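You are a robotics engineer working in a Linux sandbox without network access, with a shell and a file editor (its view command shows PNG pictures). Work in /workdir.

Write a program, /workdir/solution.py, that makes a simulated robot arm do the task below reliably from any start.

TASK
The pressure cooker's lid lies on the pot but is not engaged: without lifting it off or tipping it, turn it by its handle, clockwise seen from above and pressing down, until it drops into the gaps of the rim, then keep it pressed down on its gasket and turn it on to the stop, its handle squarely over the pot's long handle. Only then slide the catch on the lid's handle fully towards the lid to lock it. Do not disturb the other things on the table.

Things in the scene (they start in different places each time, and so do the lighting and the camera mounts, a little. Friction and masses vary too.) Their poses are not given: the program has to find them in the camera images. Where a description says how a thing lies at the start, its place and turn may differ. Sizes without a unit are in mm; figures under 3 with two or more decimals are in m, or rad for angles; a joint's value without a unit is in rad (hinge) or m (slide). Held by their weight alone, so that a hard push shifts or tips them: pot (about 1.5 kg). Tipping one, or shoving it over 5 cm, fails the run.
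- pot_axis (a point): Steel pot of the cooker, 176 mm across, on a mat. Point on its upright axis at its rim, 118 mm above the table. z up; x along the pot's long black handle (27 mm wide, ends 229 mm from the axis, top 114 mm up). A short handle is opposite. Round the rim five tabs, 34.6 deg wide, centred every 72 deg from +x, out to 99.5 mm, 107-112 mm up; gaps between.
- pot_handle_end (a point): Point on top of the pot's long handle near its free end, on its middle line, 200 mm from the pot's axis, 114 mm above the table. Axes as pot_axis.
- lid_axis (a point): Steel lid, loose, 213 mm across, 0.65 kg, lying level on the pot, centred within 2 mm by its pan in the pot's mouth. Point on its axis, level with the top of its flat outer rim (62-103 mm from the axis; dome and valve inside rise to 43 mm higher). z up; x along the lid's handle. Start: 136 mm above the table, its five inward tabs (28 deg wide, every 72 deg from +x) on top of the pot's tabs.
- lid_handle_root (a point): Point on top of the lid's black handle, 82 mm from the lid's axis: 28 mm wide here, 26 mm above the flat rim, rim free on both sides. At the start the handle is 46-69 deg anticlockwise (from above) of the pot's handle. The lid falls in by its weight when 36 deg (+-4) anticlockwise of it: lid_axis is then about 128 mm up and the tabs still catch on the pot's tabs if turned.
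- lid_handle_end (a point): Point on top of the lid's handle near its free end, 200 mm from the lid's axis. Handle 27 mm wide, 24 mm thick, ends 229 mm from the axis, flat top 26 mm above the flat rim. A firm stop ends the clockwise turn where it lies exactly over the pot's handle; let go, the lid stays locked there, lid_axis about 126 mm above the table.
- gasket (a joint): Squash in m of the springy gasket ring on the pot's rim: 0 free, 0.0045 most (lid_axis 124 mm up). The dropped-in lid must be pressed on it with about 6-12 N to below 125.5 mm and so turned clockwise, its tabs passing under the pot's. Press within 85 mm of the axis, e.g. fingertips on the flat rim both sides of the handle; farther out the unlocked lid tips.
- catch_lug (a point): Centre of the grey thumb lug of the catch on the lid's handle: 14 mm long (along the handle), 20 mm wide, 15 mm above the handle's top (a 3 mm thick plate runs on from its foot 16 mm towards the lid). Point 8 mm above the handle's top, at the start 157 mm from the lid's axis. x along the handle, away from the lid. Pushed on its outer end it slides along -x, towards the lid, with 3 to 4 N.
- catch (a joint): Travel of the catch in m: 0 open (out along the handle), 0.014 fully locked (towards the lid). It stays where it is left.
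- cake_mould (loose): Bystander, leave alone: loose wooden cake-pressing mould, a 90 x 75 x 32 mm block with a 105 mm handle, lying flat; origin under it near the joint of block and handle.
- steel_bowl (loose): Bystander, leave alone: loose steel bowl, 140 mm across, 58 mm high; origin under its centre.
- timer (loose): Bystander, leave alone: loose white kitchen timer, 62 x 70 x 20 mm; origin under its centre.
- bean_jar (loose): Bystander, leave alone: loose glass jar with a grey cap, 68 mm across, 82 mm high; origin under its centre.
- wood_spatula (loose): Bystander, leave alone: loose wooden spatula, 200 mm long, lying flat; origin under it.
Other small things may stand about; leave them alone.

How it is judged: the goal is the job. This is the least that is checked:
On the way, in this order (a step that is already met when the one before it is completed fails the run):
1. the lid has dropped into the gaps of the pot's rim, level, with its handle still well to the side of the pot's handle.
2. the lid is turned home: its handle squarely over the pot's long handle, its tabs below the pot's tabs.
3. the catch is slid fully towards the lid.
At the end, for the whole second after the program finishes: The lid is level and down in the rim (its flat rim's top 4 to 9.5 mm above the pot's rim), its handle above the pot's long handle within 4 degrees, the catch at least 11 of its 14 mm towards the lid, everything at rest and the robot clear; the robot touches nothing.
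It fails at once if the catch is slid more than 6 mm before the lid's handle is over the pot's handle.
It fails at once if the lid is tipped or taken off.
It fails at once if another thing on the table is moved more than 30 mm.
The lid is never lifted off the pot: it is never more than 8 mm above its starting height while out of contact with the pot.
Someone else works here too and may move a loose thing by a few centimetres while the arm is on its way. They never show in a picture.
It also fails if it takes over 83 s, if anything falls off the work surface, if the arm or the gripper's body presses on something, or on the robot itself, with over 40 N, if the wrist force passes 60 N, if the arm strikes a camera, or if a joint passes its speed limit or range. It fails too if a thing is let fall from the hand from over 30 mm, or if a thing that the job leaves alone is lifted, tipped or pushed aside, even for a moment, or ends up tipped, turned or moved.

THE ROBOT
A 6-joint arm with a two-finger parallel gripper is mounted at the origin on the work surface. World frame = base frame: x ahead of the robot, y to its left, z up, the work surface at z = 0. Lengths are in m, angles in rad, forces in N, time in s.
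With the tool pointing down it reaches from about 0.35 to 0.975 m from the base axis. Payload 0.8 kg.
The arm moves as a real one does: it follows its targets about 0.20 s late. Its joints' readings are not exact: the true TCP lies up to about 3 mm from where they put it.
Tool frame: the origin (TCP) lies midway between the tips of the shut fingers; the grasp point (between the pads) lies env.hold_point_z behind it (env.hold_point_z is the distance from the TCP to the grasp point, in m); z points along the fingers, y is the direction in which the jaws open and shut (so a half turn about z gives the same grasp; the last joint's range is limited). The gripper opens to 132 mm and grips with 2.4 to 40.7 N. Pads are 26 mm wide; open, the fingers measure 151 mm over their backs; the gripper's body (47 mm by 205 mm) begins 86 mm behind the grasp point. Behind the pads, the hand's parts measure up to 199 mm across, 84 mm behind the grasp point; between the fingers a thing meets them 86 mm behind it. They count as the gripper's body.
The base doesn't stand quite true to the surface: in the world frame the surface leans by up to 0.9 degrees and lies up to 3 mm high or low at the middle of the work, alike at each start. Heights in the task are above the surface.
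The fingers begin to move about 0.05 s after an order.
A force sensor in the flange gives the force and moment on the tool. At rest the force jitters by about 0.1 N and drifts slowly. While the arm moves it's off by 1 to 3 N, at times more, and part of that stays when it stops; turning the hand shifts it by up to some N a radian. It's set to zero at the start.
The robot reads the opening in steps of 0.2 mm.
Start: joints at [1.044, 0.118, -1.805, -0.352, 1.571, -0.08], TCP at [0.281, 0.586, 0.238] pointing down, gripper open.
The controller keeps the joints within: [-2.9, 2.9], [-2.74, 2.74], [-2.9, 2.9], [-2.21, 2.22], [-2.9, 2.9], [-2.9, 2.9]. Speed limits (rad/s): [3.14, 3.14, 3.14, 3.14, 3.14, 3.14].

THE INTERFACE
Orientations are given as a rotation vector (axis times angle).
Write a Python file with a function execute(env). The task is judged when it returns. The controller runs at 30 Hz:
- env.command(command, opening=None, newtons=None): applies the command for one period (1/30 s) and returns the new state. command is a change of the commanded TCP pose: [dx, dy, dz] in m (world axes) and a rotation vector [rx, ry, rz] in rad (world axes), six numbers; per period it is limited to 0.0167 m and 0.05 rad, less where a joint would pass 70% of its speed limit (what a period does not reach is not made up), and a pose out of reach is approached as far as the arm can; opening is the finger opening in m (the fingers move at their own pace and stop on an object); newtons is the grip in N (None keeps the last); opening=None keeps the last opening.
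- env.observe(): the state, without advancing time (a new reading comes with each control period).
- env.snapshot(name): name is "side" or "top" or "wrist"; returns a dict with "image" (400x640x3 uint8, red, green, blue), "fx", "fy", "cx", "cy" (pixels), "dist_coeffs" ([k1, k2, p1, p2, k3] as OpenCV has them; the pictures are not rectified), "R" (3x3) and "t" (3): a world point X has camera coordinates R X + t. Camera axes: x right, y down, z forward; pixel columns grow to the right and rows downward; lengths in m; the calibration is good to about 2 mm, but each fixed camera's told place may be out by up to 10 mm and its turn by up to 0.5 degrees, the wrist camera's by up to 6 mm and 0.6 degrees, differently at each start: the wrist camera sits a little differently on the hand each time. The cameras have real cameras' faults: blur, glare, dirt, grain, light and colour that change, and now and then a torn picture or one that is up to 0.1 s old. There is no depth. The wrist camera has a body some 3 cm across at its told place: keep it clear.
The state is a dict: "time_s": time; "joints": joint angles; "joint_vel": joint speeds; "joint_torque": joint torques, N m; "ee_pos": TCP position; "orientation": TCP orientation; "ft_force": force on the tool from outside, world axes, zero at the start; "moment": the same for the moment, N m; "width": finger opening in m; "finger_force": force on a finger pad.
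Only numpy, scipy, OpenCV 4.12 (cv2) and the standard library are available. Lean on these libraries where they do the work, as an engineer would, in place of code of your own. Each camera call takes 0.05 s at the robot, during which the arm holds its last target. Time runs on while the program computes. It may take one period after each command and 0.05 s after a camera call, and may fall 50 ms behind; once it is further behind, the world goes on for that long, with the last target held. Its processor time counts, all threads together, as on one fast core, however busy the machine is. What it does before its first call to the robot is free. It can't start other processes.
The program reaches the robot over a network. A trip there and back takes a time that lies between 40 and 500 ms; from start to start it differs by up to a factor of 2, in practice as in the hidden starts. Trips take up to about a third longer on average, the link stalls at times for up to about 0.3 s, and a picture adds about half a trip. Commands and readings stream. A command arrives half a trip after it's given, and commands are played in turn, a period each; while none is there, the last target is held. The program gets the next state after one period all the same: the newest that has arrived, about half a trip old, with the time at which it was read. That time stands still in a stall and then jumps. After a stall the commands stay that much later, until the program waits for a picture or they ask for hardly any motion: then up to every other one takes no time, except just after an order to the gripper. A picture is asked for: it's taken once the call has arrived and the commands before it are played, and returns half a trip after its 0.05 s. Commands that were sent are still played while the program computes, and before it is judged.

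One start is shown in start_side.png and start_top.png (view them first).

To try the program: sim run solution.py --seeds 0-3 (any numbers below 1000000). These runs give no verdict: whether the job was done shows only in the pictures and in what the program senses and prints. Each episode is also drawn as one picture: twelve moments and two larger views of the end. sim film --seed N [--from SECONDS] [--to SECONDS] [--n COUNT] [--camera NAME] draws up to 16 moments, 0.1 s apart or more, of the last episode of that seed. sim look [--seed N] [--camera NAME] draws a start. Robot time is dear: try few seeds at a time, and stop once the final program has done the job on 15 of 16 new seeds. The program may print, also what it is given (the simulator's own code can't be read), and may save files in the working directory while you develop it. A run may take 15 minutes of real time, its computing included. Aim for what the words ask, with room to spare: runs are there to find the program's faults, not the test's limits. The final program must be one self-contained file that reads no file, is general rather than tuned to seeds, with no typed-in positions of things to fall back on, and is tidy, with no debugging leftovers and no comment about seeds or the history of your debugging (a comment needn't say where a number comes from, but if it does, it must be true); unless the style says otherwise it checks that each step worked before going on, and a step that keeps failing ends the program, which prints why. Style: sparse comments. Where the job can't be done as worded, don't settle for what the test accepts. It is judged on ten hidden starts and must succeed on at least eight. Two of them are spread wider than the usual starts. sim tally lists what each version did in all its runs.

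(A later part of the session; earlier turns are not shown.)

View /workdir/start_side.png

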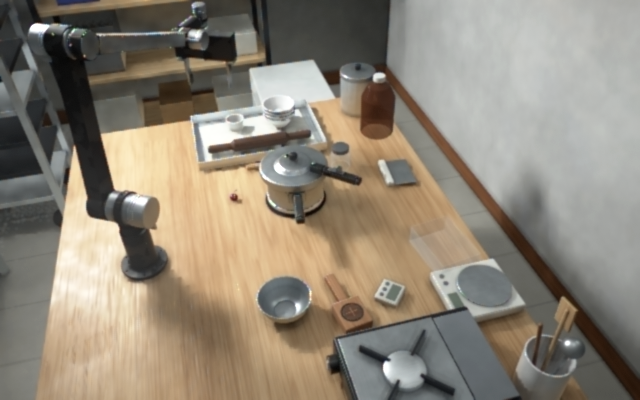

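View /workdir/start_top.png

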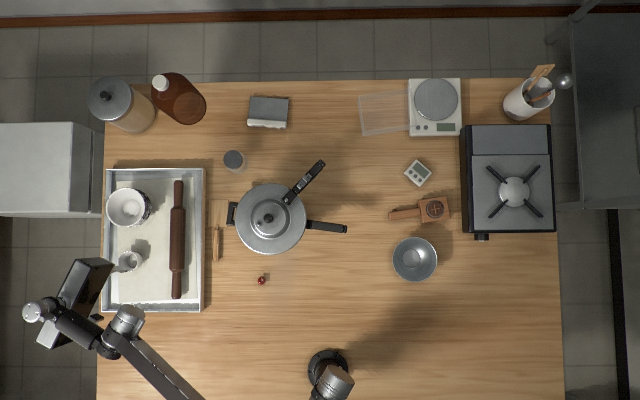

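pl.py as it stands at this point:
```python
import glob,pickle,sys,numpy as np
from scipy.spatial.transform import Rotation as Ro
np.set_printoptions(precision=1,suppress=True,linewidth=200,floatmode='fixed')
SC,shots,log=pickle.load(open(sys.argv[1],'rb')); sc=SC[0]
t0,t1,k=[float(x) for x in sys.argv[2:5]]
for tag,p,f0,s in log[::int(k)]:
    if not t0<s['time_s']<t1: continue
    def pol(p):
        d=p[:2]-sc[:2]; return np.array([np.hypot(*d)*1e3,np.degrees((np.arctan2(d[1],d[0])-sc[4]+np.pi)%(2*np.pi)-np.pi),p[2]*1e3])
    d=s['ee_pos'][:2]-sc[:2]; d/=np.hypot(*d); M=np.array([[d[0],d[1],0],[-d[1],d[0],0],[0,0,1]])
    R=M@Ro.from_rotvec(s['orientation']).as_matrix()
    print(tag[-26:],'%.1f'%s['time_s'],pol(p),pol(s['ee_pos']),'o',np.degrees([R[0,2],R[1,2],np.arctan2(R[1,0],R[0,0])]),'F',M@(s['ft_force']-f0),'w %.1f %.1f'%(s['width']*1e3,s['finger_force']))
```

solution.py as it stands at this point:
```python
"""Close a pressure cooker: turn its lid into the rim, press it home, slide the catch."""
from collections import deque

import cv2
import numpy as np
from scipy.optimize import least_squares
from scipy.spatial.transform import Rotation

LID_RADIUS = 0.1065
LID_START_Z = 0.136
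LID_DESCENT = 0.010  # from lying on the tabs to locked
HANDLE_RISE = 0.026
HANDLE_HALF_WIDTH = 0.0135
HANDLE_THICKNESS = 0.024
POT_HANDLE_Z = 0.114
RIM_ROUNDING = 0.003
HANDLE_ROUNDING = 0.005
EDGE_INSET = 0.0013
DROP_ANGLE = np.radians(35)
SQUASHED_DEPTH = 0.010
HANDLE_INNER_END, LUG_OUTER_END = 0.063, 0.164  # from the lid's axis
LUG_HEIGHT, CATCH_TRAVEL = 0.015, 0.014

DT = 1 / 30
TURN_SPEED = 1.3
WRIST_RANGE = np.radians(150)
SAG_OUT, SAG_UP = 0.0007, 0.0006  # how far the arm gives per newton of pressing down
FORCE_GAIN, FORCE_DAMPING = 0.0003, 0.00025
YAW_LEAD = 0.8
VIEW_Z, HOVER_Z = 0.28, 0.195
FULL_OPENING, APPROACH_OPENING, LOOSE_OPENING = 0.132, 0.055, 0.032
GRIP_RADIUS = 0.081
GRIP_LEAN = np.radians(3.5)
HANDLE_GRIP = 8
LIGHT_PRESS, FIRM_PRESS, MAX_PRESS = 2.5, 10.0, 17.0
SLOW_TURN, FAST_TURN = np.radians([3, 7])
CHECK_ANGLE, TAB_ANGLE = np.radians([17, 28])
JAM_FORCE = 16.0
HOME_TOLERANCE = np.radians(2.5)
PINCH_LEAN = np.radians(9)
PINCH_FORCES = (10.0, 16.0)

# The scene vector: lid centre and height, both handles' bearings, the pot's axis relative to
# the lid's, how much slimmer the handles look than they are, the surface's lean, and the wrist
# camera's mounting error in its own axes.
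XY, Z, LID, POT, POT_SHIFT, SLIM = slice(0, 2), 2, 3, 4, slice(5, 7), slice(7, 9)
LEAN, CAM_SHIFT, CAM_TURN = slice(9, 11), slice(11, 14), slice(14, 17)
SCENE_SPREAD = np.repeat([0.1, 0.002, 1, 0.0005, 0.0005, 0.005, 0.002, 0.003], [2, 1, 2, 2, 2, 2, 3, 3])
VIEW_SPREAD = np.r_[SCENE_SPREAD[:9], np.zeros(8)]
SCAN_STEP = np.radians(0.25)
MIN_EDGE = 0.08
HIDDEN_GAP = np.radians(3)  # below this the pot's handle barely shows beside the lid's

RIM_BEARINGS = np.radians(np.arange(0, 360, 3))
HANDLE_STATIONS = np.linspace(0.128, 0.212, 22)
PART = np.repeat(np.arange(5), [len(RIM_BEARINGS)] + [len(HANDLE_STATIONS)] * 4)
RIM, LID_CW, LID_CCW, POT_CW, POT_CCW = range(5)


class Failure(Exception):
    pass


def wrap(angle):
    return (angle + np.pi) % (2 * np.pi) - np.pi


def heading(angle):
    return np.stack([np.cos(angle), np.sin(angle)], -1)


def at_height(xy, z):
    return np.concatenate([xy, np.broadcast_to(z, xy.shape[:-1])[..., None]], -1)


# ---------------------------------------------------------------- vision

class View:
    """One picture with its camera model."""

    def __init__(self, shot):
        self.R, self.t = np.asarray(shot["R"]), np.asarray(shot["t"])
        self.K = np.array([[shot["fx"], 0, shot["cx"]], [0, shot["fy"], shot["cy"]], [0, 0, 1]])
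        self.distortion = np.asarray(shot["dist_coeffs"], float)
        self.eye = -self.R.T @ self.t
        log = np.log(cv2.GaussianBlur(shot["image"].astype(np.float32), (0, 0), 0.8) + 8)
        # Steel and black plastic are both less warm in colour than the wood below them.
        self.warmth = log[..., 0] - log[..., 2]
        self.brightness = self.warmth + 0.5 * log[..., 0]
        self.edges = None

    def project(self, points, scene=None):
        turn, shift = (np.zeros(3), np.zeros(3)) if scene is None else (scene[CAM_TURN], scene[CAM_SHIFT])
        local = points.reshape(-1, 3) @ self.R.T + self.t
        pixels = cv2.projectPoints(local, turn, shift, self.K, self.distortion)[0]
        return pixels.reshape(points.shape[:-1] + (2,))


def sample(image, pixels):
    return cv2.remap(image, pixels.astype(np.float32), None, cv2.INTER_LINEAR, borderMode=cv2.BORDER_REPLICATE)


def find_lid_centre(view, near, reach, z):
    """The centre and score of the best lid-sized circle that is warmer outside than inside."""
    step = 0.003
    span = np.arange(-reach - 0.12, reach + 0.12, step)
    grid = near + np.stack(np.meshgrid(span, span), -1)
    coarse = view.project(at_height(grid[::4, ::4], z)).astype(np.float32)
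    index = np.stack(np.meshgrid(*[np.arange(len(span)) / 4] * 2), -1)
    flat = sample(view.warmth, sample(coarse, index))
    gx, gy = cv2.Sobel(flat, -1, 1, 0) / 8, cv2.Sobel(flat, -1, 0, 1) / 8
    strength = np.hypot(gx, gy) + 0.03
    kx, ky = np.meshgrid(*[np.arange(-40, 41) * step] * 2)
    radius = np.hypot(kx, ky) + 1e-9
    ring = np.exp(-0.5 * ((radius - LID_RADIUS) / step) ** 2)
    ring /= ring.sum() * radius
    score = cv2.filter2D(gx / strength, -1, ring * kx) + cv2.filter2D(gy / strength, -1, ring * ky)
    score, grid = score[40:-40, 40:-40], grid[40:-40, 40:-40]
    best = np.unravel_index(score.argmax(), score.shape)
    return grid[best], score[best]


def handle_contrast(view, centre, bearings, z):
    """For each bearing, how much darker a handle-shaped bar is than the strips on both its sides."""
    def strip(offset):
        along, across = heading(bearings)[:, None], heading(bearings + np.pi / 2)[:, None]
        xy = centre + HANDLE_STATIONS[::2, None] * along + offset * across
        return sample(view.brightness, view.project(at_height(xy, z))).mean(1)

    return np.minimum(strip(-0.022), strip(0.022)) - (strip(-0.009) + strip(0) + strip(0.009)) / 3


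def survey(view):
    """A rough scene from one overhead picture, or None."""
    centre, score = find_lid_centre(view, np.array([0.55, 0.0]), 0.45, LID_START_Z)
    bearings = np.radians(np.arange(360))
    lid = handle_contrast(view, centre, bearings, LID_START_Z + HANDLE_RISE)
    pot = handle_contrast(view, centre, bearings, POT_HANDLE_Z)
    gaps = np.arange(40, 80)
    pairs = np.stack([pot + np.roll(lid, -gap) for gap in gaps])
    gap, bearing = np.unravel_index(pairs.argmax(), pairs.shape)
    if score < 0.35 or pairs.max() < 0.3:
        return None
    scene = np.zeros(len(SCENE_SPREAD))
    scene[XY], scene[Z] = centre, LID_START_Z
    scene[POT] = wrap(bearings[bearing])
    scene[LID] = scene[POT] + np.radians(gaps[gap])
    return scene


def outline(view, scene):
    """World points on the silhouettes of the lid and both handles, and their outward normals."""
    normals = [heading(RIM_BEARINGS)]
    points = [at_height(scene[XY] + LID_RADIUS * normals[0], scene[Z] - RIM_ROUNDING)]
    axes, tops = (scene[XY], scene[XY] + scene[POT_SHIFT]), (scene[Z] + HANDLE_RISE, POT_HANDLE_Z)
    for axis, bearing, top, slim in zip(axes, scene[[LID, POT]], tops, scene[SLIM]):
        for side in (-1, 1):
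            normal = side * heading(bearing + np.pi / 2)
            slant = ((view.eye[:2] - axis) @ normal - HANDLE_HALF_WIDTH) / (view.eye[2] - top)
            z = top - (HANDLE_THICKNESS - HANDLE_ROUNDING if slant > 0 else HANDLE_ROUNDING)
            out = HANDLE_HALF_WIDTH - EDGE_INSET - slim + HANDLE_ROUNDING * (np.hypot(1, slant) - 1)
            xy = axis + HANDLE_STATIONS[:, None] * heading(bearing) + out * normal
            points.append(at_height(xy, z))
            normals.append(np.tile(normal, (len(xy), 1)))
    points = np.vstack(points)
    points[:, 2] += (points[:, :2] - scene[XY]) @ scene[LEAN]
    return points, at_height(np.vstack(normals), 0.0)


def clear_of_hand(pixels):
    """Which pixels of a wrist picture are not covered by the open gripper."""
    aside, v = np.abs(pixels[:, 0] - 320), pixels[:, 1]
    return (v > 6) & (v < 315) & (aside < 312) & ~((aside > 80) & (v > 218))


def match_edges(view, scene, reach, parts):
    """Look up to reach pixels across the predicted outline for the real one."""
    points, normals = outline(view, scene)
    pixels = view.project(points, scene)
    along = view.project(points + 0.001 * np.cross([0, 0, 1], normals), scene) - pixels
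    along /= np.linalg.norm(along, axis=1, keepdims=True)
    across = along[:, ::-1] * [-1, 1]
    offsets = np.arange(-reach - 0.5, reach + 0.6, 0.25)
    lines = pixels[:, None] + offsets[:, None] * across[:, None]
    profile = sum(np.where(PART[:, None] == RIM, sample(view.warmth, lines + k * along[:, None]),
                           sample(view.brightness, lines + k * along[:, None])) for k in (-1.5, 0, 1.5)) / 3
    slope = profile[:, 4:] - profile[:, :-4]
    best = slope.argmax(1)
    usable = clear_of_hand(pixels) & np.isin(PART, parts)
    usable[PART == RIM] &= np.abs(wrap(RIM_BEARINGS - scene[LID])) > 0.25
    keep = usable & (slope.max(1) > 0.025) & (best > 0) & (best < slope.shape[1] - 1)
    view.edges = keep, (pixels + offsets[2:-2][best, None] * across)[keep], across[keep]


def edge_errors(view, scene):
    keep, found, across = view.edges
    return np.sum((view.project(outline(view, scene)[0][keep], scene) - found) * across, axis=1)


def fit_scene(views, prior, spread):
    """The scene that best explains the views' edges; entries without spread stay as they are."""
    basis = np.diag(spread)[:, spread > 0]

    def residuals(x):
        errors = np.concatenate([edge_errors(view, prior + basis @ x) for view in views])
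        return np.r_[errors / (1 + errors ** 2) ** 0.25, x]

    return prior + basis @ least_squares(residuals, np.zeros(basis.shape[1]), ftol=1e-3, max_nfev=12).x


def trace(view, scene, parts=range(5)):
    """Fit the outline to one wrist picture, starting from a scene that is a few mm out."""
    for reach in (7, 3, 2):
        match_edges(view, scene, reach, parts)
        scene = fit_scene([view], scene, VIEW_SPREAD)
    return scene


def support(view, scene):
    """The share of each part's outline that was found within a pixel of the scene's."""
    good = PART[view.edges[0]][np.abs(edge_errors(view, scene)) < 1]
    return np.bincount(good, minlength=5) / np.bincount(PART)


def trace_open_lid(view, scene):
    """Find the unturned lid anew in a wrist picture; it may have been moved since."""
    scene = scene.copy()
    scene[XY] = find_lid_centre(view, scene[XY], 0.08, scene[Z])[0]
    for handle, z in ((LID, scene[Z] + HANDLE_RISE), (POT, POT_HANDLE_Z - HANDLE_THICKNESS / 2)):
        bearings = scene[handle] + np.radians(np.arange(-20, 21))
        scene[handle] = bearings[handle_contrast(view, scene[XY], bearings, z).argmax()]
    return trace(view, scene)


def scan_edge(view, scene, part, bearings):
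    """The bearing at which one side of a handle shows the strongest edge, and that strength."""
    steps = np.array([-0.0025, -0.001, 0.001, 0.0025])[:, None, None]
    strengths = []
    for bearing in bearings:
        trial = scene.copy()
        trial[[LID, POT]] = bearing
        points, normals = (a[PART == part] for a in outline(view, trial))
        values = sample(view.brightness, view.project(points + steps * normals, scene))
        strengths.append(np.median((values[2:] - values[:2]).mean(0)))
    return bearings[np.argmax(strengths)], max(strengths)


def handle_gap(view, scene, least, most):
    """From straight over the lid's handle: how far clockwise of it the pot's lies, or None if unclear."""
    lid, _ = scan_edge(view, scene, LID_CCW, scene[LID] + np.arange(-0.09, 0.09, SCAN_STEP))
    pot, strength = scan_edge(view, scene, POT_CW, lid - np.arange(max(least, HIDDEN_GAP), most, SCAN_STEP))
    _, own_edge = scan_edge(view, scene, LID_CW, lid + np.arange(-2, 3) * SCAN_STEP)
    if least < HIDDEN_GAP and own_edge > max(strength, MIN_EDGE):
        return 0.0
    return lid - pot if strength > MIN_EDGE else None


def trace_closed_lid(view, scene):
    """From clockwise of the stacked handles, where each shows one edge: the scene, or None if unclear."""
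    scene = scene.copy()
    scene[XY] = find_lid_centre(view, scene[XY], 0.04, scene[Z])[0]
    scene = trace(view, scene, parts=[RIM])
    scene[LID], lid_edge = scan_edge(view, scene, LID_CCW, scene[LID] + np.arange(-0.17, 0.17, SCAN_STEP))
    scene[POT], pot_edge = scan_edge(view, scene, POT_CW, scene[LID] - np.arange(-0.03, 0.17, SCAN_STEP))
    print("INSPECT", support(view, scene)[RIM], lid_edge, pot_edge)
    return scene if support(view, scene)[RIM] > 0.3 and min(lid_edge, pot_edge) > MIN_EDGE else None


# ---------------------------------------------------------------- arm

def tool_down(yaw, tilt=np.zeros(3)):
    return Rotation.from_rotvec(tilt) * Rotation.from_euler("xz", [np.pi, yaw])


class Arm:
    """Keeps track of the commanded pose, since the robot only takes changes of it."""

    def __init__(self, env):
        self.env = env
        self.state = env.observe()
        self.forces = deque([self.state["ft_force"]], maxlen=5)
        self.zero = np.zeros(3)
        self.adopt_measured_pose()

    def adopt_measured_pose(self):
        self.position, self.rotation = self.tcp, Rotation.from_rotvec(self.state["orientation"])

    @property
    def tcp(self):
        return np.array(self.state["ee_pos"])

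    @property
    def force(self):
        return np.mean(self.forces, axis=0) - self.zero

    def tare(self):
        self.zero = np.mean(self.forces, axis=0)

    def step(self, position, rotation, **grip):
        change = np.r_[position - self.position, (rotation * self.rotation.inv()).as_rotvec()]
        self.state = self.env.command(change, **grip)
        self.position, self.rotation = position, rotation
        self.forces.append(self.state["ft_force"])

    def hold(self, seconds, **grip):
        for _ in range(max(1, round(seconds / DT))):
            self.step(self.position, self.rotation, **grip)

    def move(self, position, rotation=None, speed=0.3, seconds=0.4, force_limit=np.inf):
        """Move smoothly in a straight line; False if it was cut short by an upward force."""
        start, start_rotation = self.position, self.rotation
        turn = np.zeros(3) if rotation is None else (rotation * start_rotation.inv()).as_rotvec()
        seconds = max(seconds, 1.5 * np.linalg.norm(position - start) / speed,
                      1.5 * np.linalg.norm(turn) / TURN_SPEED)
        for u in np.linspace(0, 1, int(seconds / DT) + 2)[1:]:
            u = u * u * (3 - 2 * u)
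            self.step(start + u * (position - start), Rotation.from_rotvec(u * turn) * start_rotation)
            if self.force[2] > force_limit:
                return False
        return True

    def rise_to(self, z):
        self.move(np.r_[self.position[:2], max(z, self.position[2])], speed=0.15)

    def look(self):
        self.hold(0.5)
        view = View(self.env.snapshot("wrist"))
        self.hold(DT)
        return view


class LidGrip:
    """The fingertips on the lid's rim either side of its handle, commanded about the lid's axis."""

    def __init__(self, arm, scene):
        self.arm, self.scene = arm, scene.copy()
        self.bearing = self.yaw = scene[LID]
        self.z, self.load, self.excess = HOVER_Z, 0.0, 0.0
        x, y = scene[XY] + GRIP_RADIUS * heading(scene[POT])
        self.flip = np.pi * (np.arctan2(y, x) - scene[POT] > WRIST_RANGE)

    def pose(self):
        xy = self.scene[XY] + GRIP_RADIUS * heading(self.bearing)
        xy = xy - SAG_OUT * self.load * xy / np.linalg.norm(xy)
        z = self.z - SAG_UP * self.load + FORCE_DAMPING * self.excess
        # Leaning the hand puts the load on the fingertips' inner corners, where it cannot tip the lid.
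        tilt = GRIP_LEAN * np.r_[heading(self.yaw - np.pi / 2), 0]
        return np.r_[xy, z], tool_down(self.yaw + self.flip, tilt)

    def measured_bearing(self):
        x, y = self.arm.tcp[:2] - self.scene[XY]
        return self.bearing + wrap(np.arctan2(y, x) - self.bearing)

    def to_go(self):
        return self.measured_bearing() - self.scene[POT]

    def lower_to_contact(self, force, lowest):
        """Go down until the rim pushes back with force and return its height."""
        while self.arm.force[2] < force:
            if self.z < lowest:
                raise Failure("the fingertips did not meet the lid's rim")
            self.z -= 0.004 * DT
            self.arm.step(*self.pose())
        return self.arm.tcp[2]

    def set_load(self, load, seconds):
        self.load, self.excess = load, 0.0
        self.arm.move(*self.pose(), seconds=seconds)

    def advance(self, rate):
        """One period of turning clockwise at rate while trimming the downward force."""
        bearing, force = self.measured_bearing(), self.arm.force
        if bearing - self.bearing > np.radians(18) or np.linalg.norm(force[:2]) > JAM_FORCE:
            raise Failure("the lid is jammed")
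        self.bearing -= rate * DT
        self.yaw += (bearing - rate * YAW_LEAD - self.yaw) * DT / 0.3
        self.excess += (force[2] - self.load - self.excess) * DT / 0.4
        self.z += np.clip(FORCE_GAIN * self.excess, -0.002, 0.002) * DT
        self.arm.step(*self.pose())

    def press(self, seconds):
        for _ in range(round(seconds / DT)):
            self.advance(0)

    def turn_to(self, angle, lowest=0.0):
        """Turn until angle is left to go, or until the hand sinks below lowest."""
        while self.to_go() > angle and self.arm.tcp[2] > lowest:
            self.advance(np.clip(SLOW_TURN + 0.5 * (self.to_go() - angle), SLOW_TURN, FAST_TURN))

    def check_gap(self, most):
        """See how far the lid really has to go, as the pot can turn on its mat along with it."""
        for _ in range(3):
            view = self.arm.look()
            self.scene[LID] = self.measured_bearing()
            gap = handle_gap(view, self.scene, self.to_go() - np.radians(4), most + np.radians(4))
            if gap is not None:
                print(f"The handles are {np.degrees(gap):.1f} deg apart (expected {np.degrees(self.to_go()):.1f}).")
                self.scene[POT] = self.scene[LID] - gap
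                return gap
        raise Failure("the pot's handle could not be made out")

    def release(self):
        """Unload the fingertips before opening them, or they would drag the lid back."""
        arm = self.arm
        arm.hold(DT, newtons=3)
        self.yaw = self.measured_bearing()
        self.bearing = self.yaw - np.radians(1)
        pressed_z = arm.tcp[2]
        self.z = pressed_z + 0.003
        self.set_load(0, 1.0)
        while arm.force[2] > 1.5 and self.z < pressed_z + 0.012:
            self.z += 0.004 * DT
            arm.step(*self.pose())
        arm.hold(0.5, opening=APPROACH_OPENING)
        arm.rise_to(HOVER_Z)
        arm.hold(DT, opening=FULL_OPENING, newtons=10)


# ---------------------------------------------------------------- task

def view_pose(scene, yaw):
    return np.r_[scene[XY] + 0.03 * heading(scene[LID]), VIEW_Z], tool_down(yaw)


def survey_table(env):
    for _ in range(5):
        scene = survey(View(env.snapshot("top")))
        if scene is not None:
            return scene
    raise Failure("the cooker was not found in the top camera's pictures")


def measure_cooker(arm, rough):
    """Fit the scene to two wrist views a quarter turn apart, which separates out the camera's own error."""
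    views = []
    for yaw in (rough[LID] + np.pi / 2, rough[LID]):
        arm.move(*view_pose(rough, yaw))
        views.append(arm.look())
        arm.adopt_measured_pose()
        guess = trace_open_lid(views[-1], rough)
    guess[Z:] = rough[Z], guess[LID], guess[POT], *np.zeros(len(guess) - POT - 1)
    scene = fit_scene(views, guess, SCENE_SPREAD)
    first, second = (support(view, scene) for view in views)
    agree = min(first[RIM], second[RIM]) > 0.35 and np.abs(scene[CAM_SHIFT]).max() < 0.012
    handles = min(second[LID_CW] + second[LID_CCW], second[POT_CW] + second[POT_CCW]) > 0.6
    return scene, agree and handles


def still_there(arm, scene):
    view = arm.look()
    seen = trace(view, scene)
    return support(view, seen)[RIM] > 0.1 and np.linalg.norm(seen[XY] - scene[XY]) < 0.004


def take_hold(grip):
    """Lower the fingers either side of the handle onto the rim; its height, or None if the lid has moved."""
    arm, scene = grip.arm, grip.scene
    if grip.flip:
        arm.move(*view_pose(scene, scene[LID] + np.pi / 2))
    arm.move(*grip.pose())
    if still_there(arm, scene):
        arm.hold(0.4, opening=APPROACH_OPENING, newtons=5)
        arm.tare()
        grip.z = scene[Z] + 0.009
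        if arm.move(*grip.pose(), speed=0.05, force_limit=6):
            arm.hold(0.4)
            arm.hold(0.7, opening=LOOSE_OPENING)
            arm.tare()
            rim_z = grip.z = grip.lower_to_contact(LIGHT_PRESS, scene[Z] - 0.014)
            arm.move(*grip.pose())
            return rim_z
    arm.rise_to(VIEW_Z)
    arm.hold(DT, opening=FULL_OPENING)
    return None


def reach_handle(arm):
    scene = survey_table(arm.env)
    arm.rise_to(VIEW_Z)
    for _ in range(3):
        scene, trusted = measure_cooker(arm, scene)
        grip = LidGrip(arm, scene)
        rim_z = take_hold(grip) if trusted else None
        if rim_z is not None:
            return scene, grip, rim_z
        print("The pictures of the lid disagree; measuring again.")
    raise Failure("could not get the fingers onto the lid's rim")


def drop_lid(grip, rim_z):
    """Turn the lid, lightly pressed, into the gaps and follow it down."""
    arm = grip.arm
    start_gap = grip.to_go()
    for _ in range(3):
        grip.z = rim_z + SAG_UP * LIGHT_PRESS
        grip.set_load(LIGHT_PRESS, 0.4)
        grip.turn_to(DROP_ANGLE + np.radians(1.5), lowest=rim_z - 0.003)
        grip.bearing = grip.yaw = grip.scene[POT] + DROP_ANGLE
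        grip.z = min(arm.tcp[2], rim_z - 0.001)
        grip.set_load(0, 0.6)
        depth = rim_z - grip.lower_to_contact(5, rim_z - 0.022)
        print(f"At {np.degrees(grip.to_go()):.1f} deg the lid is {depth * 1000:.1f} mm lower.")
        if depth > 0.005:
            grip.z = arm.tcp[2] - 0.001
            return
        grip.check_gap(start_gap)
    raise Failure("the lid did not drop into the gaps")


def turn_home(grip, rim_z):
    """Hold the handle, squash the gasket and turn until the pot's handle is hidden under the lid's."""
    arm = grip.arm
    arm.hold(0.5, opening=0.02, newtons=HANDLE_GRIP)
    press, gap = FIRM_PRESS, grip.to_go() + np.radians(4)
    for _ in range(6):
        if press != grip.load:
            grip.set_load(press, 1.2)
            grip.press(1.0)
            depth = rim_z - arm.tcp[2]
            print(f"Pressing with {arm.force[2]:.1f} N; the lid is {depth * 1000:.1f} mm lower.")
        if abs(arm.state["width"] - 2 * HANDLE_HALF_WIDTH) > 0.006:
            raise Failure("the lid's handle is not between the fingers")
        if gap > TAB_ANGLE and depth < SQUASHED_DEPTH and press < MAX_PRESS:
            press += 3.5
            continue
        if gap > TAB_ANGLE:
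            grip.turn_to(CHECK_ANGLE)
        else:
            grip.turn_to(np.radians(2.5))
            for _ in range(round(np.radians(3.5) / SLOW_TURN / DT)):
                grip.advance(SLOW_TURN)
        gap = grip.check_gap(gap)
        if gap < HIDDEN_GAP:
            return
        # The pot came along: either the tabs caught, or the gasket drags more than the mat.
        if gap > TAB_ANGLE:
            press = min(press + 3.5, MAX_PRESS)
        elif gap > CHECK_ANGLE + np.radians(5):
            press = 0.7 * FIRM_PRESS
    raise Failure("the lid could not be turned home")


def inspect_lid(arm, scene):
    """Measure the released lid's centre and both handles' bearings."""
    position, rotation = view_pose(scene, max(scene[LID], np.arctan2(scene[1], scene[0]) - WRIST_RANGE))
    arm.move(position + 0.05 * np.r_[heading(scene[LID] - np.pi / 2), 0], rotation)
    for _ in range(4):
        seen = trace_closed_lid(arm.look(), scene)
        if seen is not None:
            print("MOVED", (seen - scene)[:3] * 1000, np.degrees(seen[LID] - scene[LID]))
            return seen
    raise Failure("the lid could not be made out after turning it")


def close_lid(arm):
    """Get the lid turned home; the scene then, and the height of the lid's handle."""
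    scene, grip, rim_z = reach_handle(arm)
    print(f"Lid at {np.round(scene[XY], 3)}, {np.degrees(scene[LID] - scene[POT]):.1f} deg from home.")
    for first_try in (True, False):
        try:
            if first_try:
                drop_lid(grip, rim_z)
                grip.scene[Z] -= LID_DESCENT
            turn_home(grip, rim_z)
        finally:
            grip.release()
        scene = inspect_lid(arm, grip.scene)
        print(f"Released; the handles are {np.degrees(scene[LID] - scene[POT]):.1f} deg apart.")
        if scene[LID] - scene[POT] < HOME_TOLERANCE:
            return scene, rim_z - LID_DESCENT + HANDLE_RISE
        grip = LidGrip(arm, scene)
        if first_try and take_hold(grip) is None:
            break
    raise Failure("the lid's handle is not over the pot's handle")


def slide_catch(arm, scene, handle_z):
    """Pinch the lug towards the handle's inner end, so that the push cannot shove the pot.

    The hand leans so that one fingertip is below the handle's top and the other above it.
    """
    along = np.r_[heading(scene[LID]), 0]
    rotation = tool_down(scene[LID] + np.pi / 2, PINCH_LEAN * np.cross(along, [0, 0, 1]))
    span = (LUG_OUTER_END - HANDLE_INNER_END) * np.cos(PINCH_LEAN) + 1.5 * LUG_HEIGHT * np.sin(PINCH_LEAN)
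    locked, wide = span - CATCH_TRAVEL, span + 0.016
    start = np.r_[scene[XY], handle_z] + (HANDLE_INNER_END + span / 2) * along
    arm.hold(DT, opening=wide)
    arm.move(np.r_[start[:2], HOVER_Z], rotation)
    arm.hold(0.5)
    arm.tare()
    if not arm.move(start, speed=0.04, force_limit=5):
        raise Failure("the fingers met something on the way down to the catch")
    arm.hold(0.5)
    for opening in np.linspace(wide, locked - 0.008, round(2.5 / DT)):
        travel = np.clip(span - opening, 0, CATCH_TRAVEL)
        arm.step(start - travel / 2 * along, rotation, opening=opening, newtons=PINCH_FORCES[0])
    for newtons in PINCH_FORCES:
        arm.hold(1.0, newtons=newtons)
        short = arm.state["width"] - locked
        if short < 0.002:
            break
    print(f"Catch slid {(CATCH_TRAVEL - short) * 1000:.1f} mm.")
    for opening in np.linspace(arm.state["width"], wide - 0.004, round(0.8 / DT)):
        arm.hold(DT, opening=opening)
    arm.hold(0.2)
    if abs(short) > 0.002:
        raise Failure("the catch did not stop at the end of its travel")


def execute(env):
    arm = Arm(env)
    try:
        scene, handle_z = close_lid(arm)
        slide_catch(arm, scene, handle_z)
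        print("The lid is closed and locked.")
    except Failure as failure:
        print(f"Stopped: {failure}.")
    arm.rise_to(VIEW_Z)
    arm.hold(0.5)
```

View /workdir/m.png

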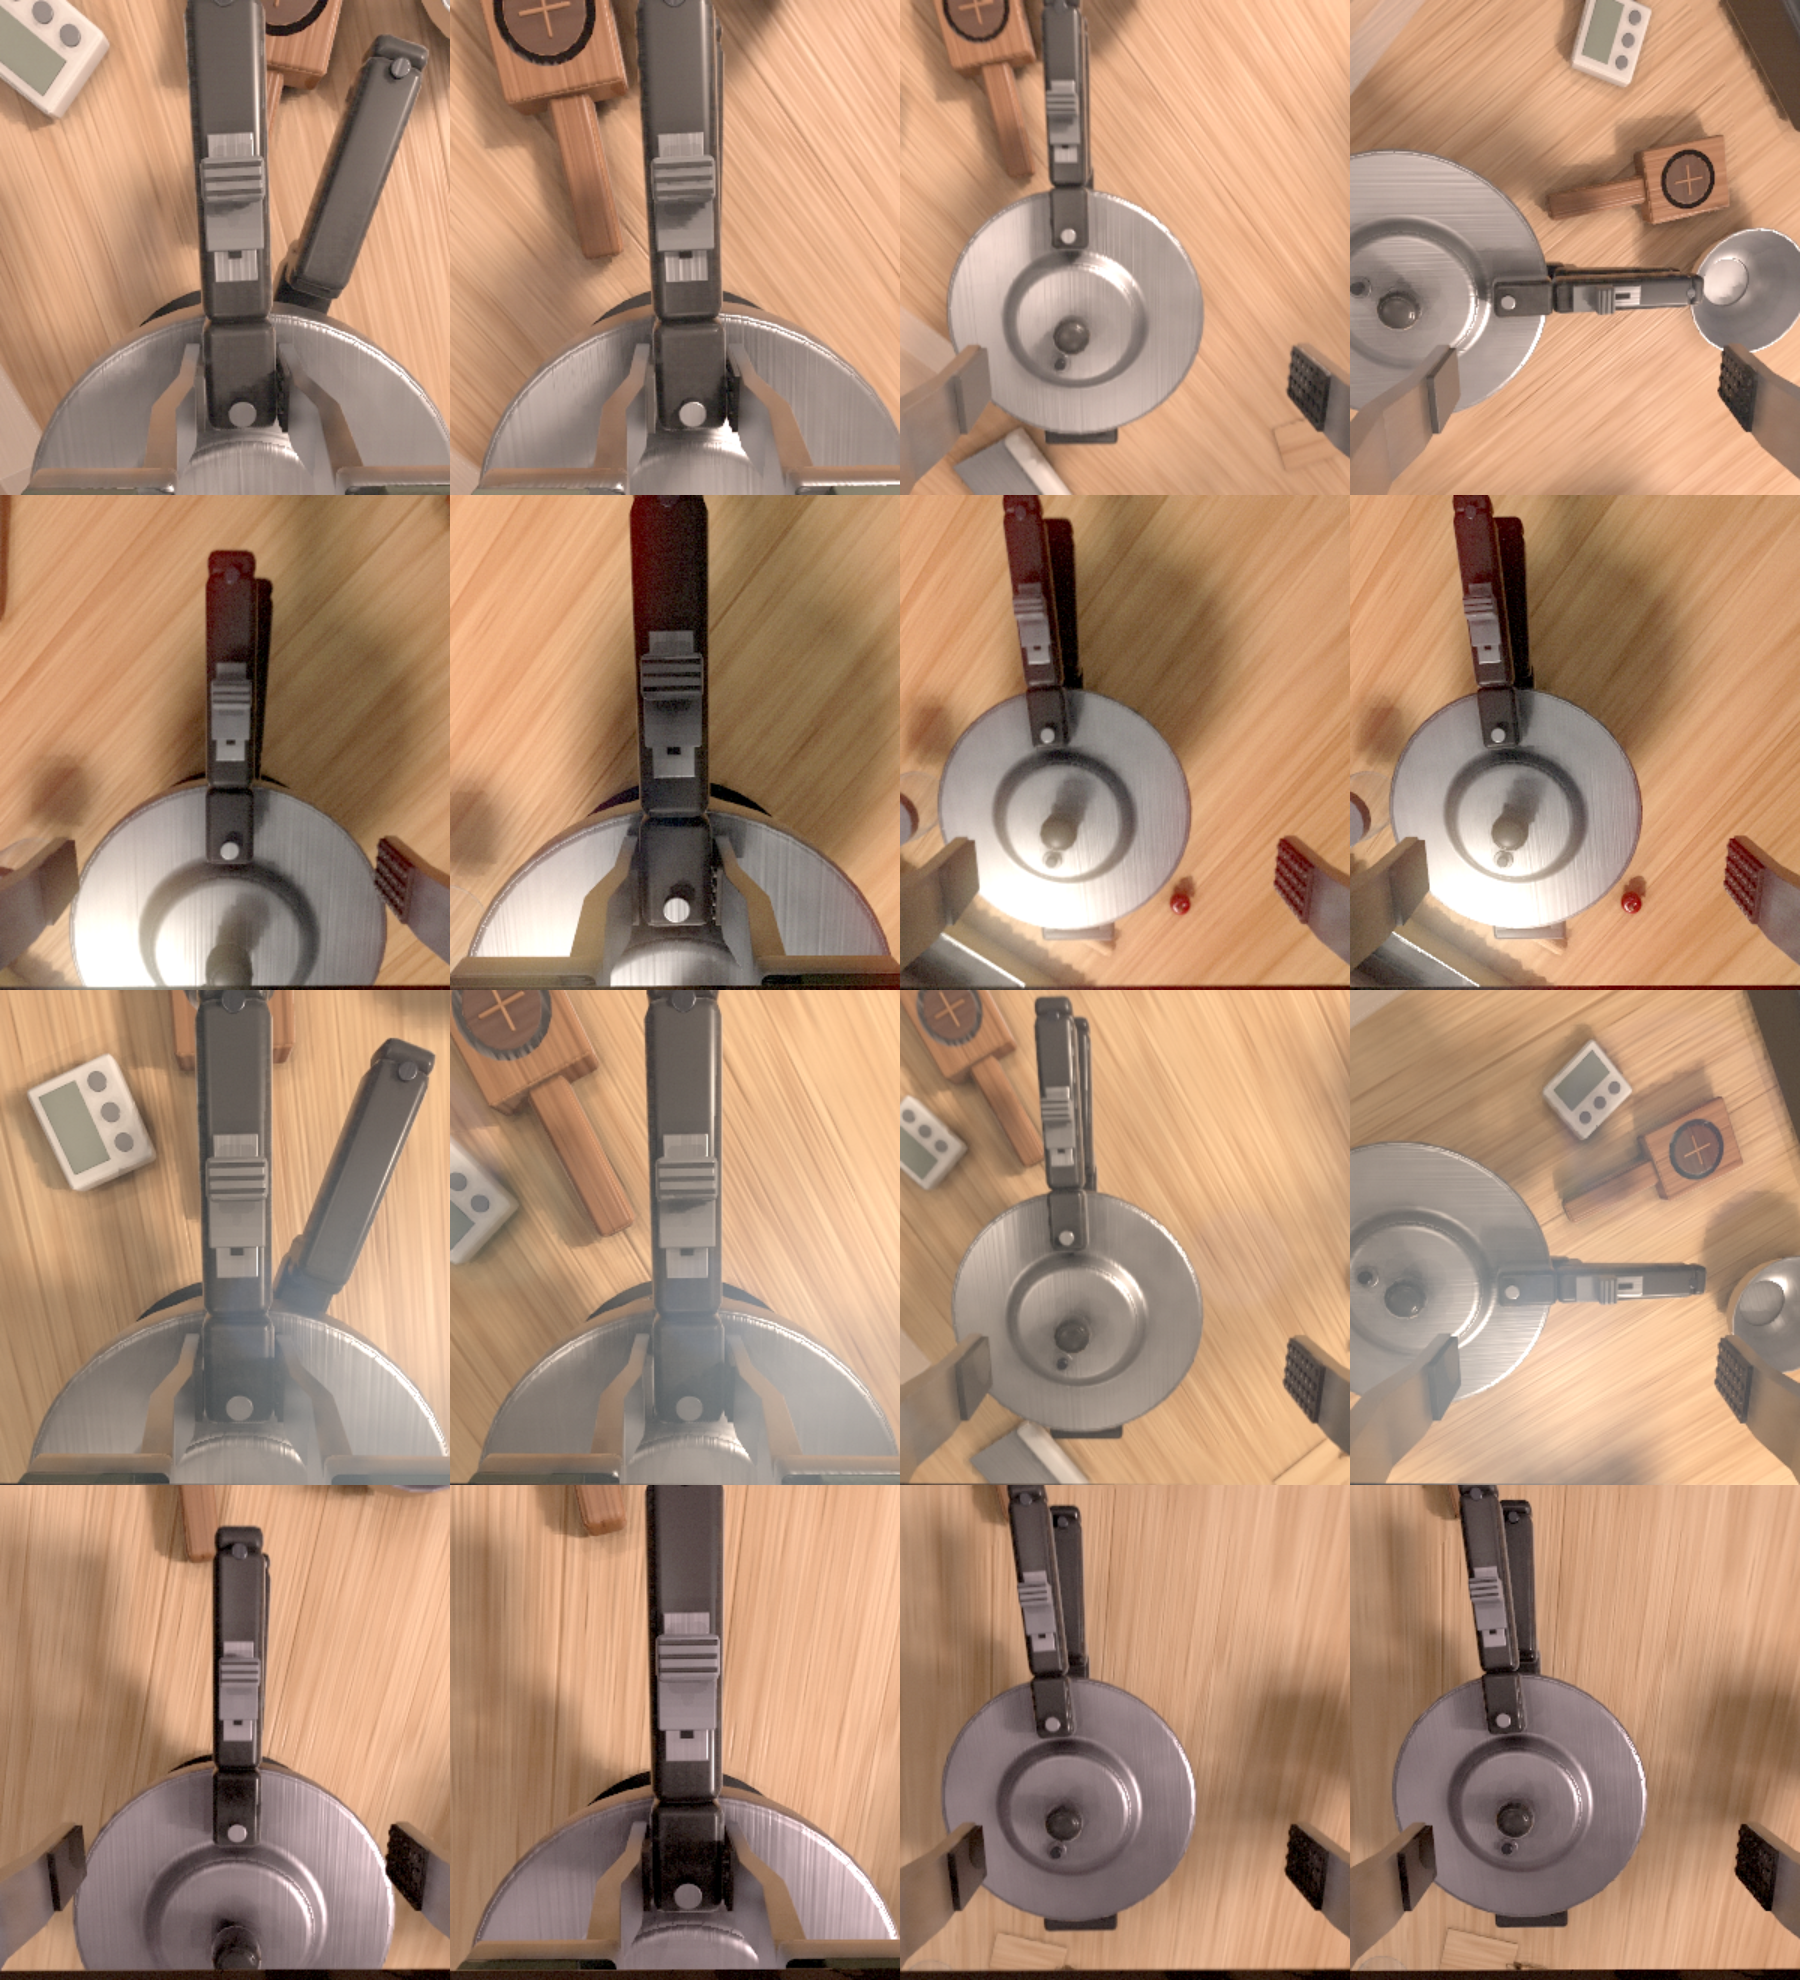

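```bash
cd /workdir; python3 - <<'E'
s=open('p_motion.py').read()
a=s.index('    def release'); b=s.index('# ---------------------------------------------------------------- task')
s=s[:a]+'''    def release(self):
        """Let go while shifting clockwise, so that the trailing fingertip cannot drag the lid back."""
        arm = self.arm
        self.bearing = self.yaw = self.measured_bearing()
        self.z = arm.tcp[2] + 0.003
        self.set_load(0, 0.9)
        steps, widening = round(1.4 / DT), 0.014
        for opening in arm.state["width"] + np.linspace(0, widening, steps):
            self.z += 0.010 / steps
            self.bearing -= widening / 2 / GRIP_RADIUS / steps
            arm.step(*self.pose(), opening=opening, newtons=5)
        arm.hold(0.2)
        arm.hold(0.2, opening=APPROACH_OPENING)
        arm.rise_to(HOVER_Z)
        arm.hold(DT, opening=FULL_OPENING, newtons=10)


'''+s[b:]
open('p_motion.py','w').write(s)
E
cat p_vision.py p_motion.py > solution.py; cat solution.py p_dbg.py > dbg.py; sim run dbg.py --seeds 1-4 | tee last.txt; for f in $(grep -o 'data/r.*pkl' last.txt | head -2); do python3 pl.py $f 20 50 4 | grep release; done
```

```text
seed 1: ran (48.66 s, 0.07 s of it while the program computed)
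  peaks (forces smoothed over 0.04 s; joint_speed as a share of its limit): {'wrist_N': 10.66, 'joint_speed': 0.42}
  printed:
    Lid at [0.466 0.172], 55.5 deg from home.
    At 35.4 deg the lid is 10.4 mm lower.
    Pressing with 9.6 N; the lid is 12.0 mm lower.
    The handles are 16.8 deg apart (expected 16.1).
    The handles are 0.0 deg apart (expected -1.9).
    INSPECT 0.7583333333333333 0.39603865 0.5448363
    MOVED [-4.08286787 -0.30011875 -0.37643339] 1.0097174827760211
    Released; the handles are -1.2 deg apart.
    Catch slid 13.9 mm.
    The lid is closed and locked.
    data/r_216898055.pkl
seed 2: ran (49.48 s, 0.06 s of it while the program computed)
  peaks (forces smoothed over 0.04 s; joint_speed as a share of its limit): {'wrist_N': 14.16, 'joint_speed': 0.43}
  printed:
    Lid at [ 0.583 -0.034], 46.7 deg from home.
    At 35.5 deg the lid is 11.1 mm lower.
    Pressing with 11.0 N; the lid is 12.3 mm lower.
    The handles are 19.5 deg apart (expected 15.5).
    The handles are 0.0 deg apart (expected -1.9).
    INSPECT 0.6833333333333333 0.82654065 0.39613968
    MOVED [-4.59836523  2.11621537  0.77917426] 0.7597174827760176
    Released; the handles are 0.0 deg apart.
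    Catch slid 13.7 mm.
    The lid is closed and locked.
    data/r_216901488.pkl
seed 3: ran (48.15 s, 0.05 s of it while the program computed)
  peaks (forces smoothed over 0.04 s; joint_speed as a share of its limit): {'wrist_N': 10.65, 'joint_speed': 0.43}
  printed:
    Lid at [0.441 0.043], 49.5 deg from home.
    At 35.1 deg the lid is 9.9 mm lower.
    Pressing with 10.0 N; the lid is 12.1 mm lower.
    The handles are 17.2 deg apart (expected 15.9).
    The handles are 0.0 deg apart (expected -2.1).
    INSPECT 0.75 0.87355983 0.4106806
    MOVED [-3.52052353  2.83095371  0.60477358] 0.009717482776013383
    Released; the handles are 0.5 deg apart.
    Catch slid 13.7 mm.
    The lid is closed and locked.
    data/r_216888125.pkl
seed 4: ran (47.74 s)
  peaks (forces smoothed over 0.04 s; joint_speed as a share of its limit): {'wrist_N': 12.9, 'joint_speed': 0.44}
  printed:
    Lid at [0.568 0.001], 49.4 deg from home.
    At 34.9 deg the lid is 10.7 mm lower.
    Pressing with 11.9 N; the lid is 12.4 mm lower.
    The handles are 19.2 deg apart (expected 15.9).
    The handles are 0.0 deg apart (expected -1.5).
    INSPECT 0.75 0.7416521 0.40542763
    MOVED [-3.06723532  0.86355888 -0.54083793] -0.24028251722397106
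    Released; the handles are -0.7 deg apart.
    Catch slid 13.4 mm.
    The lid is closed and locked.
    data/r_216886211.pkl
seed 1 drawn, picture: /workdir/pics/film_31_1.png
seed 2 drawn, picture: /workdir/pics/film_31_2.png
seed 3 drawn, picture: /workdir/pics/film_31_3.png
seed 4 drawn, picture: /workdir/pics/film_31_4.png
4 run
release/set_load/move 31.6 [ 77.9  -7.7 117.3] [ 81.2  -2.7 123.5] o [4.6 0.6 0.6] F [-3.1  2.3  9.7] w 28.4 20.8
release/set_load/move 31.8 [ 78.2  -7.3 118.0] [ 81.2  -2.7 123.5] o [4.6 0.6 0.6] F [-3.0  2.6  9.9] w 28.4 20.8
release/set_load/move 31.9 [ 78.6  -6.5 119.5] [ 81.2  -2.7 123.5] o [4.6 0.6 0.6] F [-2.9  2.2  9.6] w 28.4 20.9
release/set_load/move 32.0 [ 79.2  -5.4 121.4] [ 81.2  -2.7 123.5] o [4.6 0.5 0.6] F [-2.8  2.7  9.9] w 28.4 20.5
release/set_load/move 32.1 [ 79.9  -4.3 123.3] [ 81.2  -2.7 123.4] o [4.6 0.5 0.6] F [-2.8  2.3 10.2] w 28.4 20.5
release/set_load/move 32.3 [ 80.5  -3.4 125.0] [ 81.2  -2.7 123.7] o [4.4 0.4 0.6] F [-2.5  2.1  8.4] w 28.2 18.9
release/set_load/move 32.4 [ 80.9  -2.8 126.2] [ 81.2  -2.7 124.1] o [4.3 0.2 0.7] F [-3.6  1.6  7.6] w 28.2 17.0
close_lid/release 32.5 [ 81.0  -2.8 126.7] [ 81.1  -2.7 124.4] o [4.1 0.1 0.7] F [-4.2  0.1  7.2] w 28.2 15.4
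close_lid/release 32.7 [ 81.0  -3.2 127.6] [ 81.1  -2.7 124.6] o [ 4.0 -0.0  0.7] F [-4.1 -0.3  7.0] w 28.4 8.6
close_lid/release 32.8 [ 81.0  -3.7 128.6] [ 81.2  -3.1 124.4] o [ 4.0 -0.1  1.0] F [-4.4 -0.1  7.3] w 29.4 6.0
close_lid/release 33.0 [ 81.0  -4.2 129.6] [ 81.2  -3.6 124.8] o [ 4.0 -0.1  1.5] F [-4.5 -0.0  7.1] w 30.6 5.7
close_lid/release 33.1 [ 81.0  -4.7 130.5] [ 81.1  -4.1 125.4] o [ 3.9 -0.1  2.0] F [-3.9 -0.1  5.3] w 32.3 5.3
close_lid/release 33.2 [ 81.0  -5.1 131.5] [ 80.9  -4.7 125.8] o [ 3.6 -0.1  2.4] F [-2.6  3.0  2.9] w 33.5 3.7
close_lid/release 33.4 [ 81.0  -5.6 132.4] [ 80.7  -6.3 125.9] o [ 3.1 -0.1  3.6] F [-3.1  2.6  0.4] w 34.9 1.5
close_lid/release 33.5 [ 81.0  -6.1 133.4] [ 80.5  -7.9 126.0] o [ 3.1 -0.3  4.7] F [-3.7  1.8 -2.3] w 36.3 1.1
close_lid/release 33.6 [ 81.0  -6.6 134.3] [ 79.5  -8.4 127.2] o [ 3.1 -0.3  5.5] F [-4.9 -0.7 -0.9] w 37.5 0.0
close_lid/release 33.8 [ 81.0  -7.0 135.3] [ 80.0  -8.2 129.9] o [ 3.3 -0.1  5.4] F [-4.4 -0.1 -1.2] w 39.0 0.0
close_lid/release 33.9 [ 81.0  -7.5 136.2] [ 80.0  -8.3 131.5] o [3.3 0.0 5.6] F [-4.5 -1.1 -1.5] w 40.2 0.0
close_lid/release/hold 34.0 [ 81.0  -7.6 136.5] [ 80.6  -7.6 134.5] o [3.4 0.2 5.0] F [-3.3 -0.4 -1.3] w 41.8 0.0
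close_lid/release/hold 34.2 [ 81.0  -7.6 136.5] [ 80.6  -7.7 135.6] o [3.5 0.2 5.1] F [-4.0 -0.4 -1.1] w 42.1 0.0
close_lid/release/hold 34.3 [ 81.0  -7.6 136.5] [ 80.6  -7.7 136.1] o [3.5 0.3 5.1] F [-4.1 -0.4 -0.9] w 45.6 0.0
release/rise_to/move 34.4 [ 81.0  -7.6 140.8] [ 80.6  -7.6 136.2] o [3.5 0.3 5.1] F [-4.3 -0.6 -0.7] w 54.5 0.0
release/rise_to/move 34.5 [ 81.0  -7.6 156.1] [ 80.4  -7.9 136.6] o [3.5 0.2 5.3] F [-4.4 -0.5 -0.7] w 55.0 0.0
release/rise_to/move 34.7 [ 81.0  -7.6 175.3] [ 80.3  -8.1 143.4] o [3.4 0.2 5.6] F [-4.5 -1.1 -1.4] w 55.0 0.0
release/rise_to/move 34.8 [ 81.0  -7.6 190.7] [ 80.8  -7.5 158.9] o [3.5 0.3 5.0] F [-4.1 -0.1 -1.6] w 55.0 0.0
close_lid/release/hold 35.0 [ 81.0  -7.6 195.0] [ 81.0  -7.1 175.4] o [3.6 0.4 4.6] F [-3.7 -0.8 -0.6] w 55.0 0.0
release/set_load/move 32.4 [ 83.5  -9.2 121.4] [ 81.5  -5.9 124.1] o [3.6 0.8 1.4] F [-2.2  0.6  9.0] w 28.4 13.4
release/set_load/move 32.6 [ 83.1  -8.7 122.2] [ 81.5  -5.9 124.1] o [3.6 0.8 1.4] F [-2.3  0.5  8.9] w 28.4 13.4
release/set_load/move 32.7 [ 82.5  -8.0 123.4] [ 81.5  -5.9 124.1] o [3.6 0.8 1.4] F [-2.3  1.0  8.7] w 28.4 13.3
release/set_load/move 32.8 [ 82.0  -7.3 124.7] [ 81.5  -5.9 124.1] o [3.6 0.8 1.4] F [-2.0  1.0  8.9] w 28.4 13.3
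release/set_load/move 33.0 [ 81.5  -6.6 125.9] [ 81.5  -5.9 124.1] o [3.6 0.8 1.4] F [-2.2  0.9  8.5] w 28.4 13.3
release/set_load/move 33.1 [ 81.1  -6.1 126.8] [ 81.5  -6.0 124.1] o [3.6 0.7 1.4] F [-1.8  0.2  8.1] w 28.4 12.9
release/set_load/move 33.2 [ 81.0  -5.9 127.1] [ 81.5  -6.0 124.4] o [3.7 0.6 1.4] F [-1.7  1.1  6.4] w 28.4 12.6
close_lid/release 33.4 [ 81.0  -6.3 128.1] [ 81.5  -6.1 124.7] o [3.8 0.4 1.4] F [-2.0  1.3  5.8] w 28.4 10.0
close_lid/release 33.5 [ 81.0  -6.8 129.0] [ 81.4  -6.2 124.8] o [3.8 0.3 1.4] F [-1.7  0.3  6.6] w 28.9 5.5
close_lid/release 33.6 [ 81.0  -7.3 130.0] [ 81.4  -6.7 124.5] o [3.8 0.2 1.8] F [-1.5 -0.9  8.1] w 30.4 5.4
close_lid/release 33.8 [ 81.0  -7.8 130.9] [ 81.4  -7.2 124.7] o [3.8 0.1 2.3] F [-2.0  0.2  7.1] w 31.5 5.2
close_lid/release 33.9 [ 81.0  -8.2 131.9] [ 81.5  -7.6 125.3] o [3.8 0.1 2.8] F [-1.3  0.6  5.9] w 33.0 5.2
close_lid/release 34.0 [ 81.0  -8.7 132.8] [ 81.5  -8.2 126.0] o [3.8 0.0 3.2] F [-2.6  2.7  3.7] w 34.4 5.8
close_lid/release 34.2 [ 81.0  -9.2 133.8] [ 81.7  -9.4 126.5] o [ 3.5 -0.2  4.0] F [-2.3  2.0  1.4] w 35.6 3.9
close_lid/release 34.3 [ 81.0  -9.6 134.7] [ 82.1 -10.9 126.8] o [ 3.5 -0.4  5.2] F [-3.1  2.4 -0.7] w 37.0 1.6
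close_lid/release 34.4 [ 81.0 -10.1 135.7] [ 82.6 -12.1 127.0] o [ 3.6 -0.5  6.4] F [-3.2  1.9 -2.5] w 38.5 1.1
close_lid/release 34.5 [ 81.0 -10.6 136.6] [ 82.7 -12.3 127.2] o [ 3.7 -0.5  6.6] F [-2.7  1.6 -3.1] w 38.7 1.0
close_lid/release/hold 34.7 [ 81.0 -10.8 137.1] [ 82.6 -12.2 131.2] o [ 3.7 -0.1  6.3] F [-1.3 -1.6 -1.9] w 40.4 0.0
close_lid/release/hold 34.8 [ 81.0 -10.8 137.1] [ 82.4 -12.2 132.5] o [3.6 0.0 6.4] F [-1.0 -1.5 -1.2] w 41.8 0.0
close_lid/release/hold 35.0 [ 81.0 -10.8 137.1] [ 82.0 -12.0 134.1] o [3.6 0.1 6.2] F [-1.0 -1.8 -1.2] w 42.3 0.0
release/rise_to/move 35.1 [ 81.0 -10.8 139.1] [ 81.6 -11.4 135.6] o [3.5 0.2 5.6] F [-1.1 -1.3 -1.0] w 44.0 0.0
release/rise_to/move 35.2 [ 81.0 -10.8 152.1] [ 81.6 -11.3 135.8] o [3.5 0.2 5.5] F [-1.2 -1.2 -1.3] w 54.3 0.0
release/rise_to/move 35.4 [ 81.0 -10.8 170.9] [ 81.5 -11.4 136.2] o [3.5 0.2 5.6] F [-1.0 -0.9 -1.5] w 55.0 0.0
release/rise_to/move 35.5 [ 81.0 -10.8 187.7] [ 81.7 -11.8 141.0] o [3.5 0.1 6.0] F [-1.8 -1.3 -1.7] w 55.0 0.0
release/rise_to/move 35.6 [ 81.0 -10.8 195.0] [ 81.4 -11.2 155.2] o [3.5 0.2 5.4] F [-1.9 -1.3 -0.8] w 55.0 0.0
```

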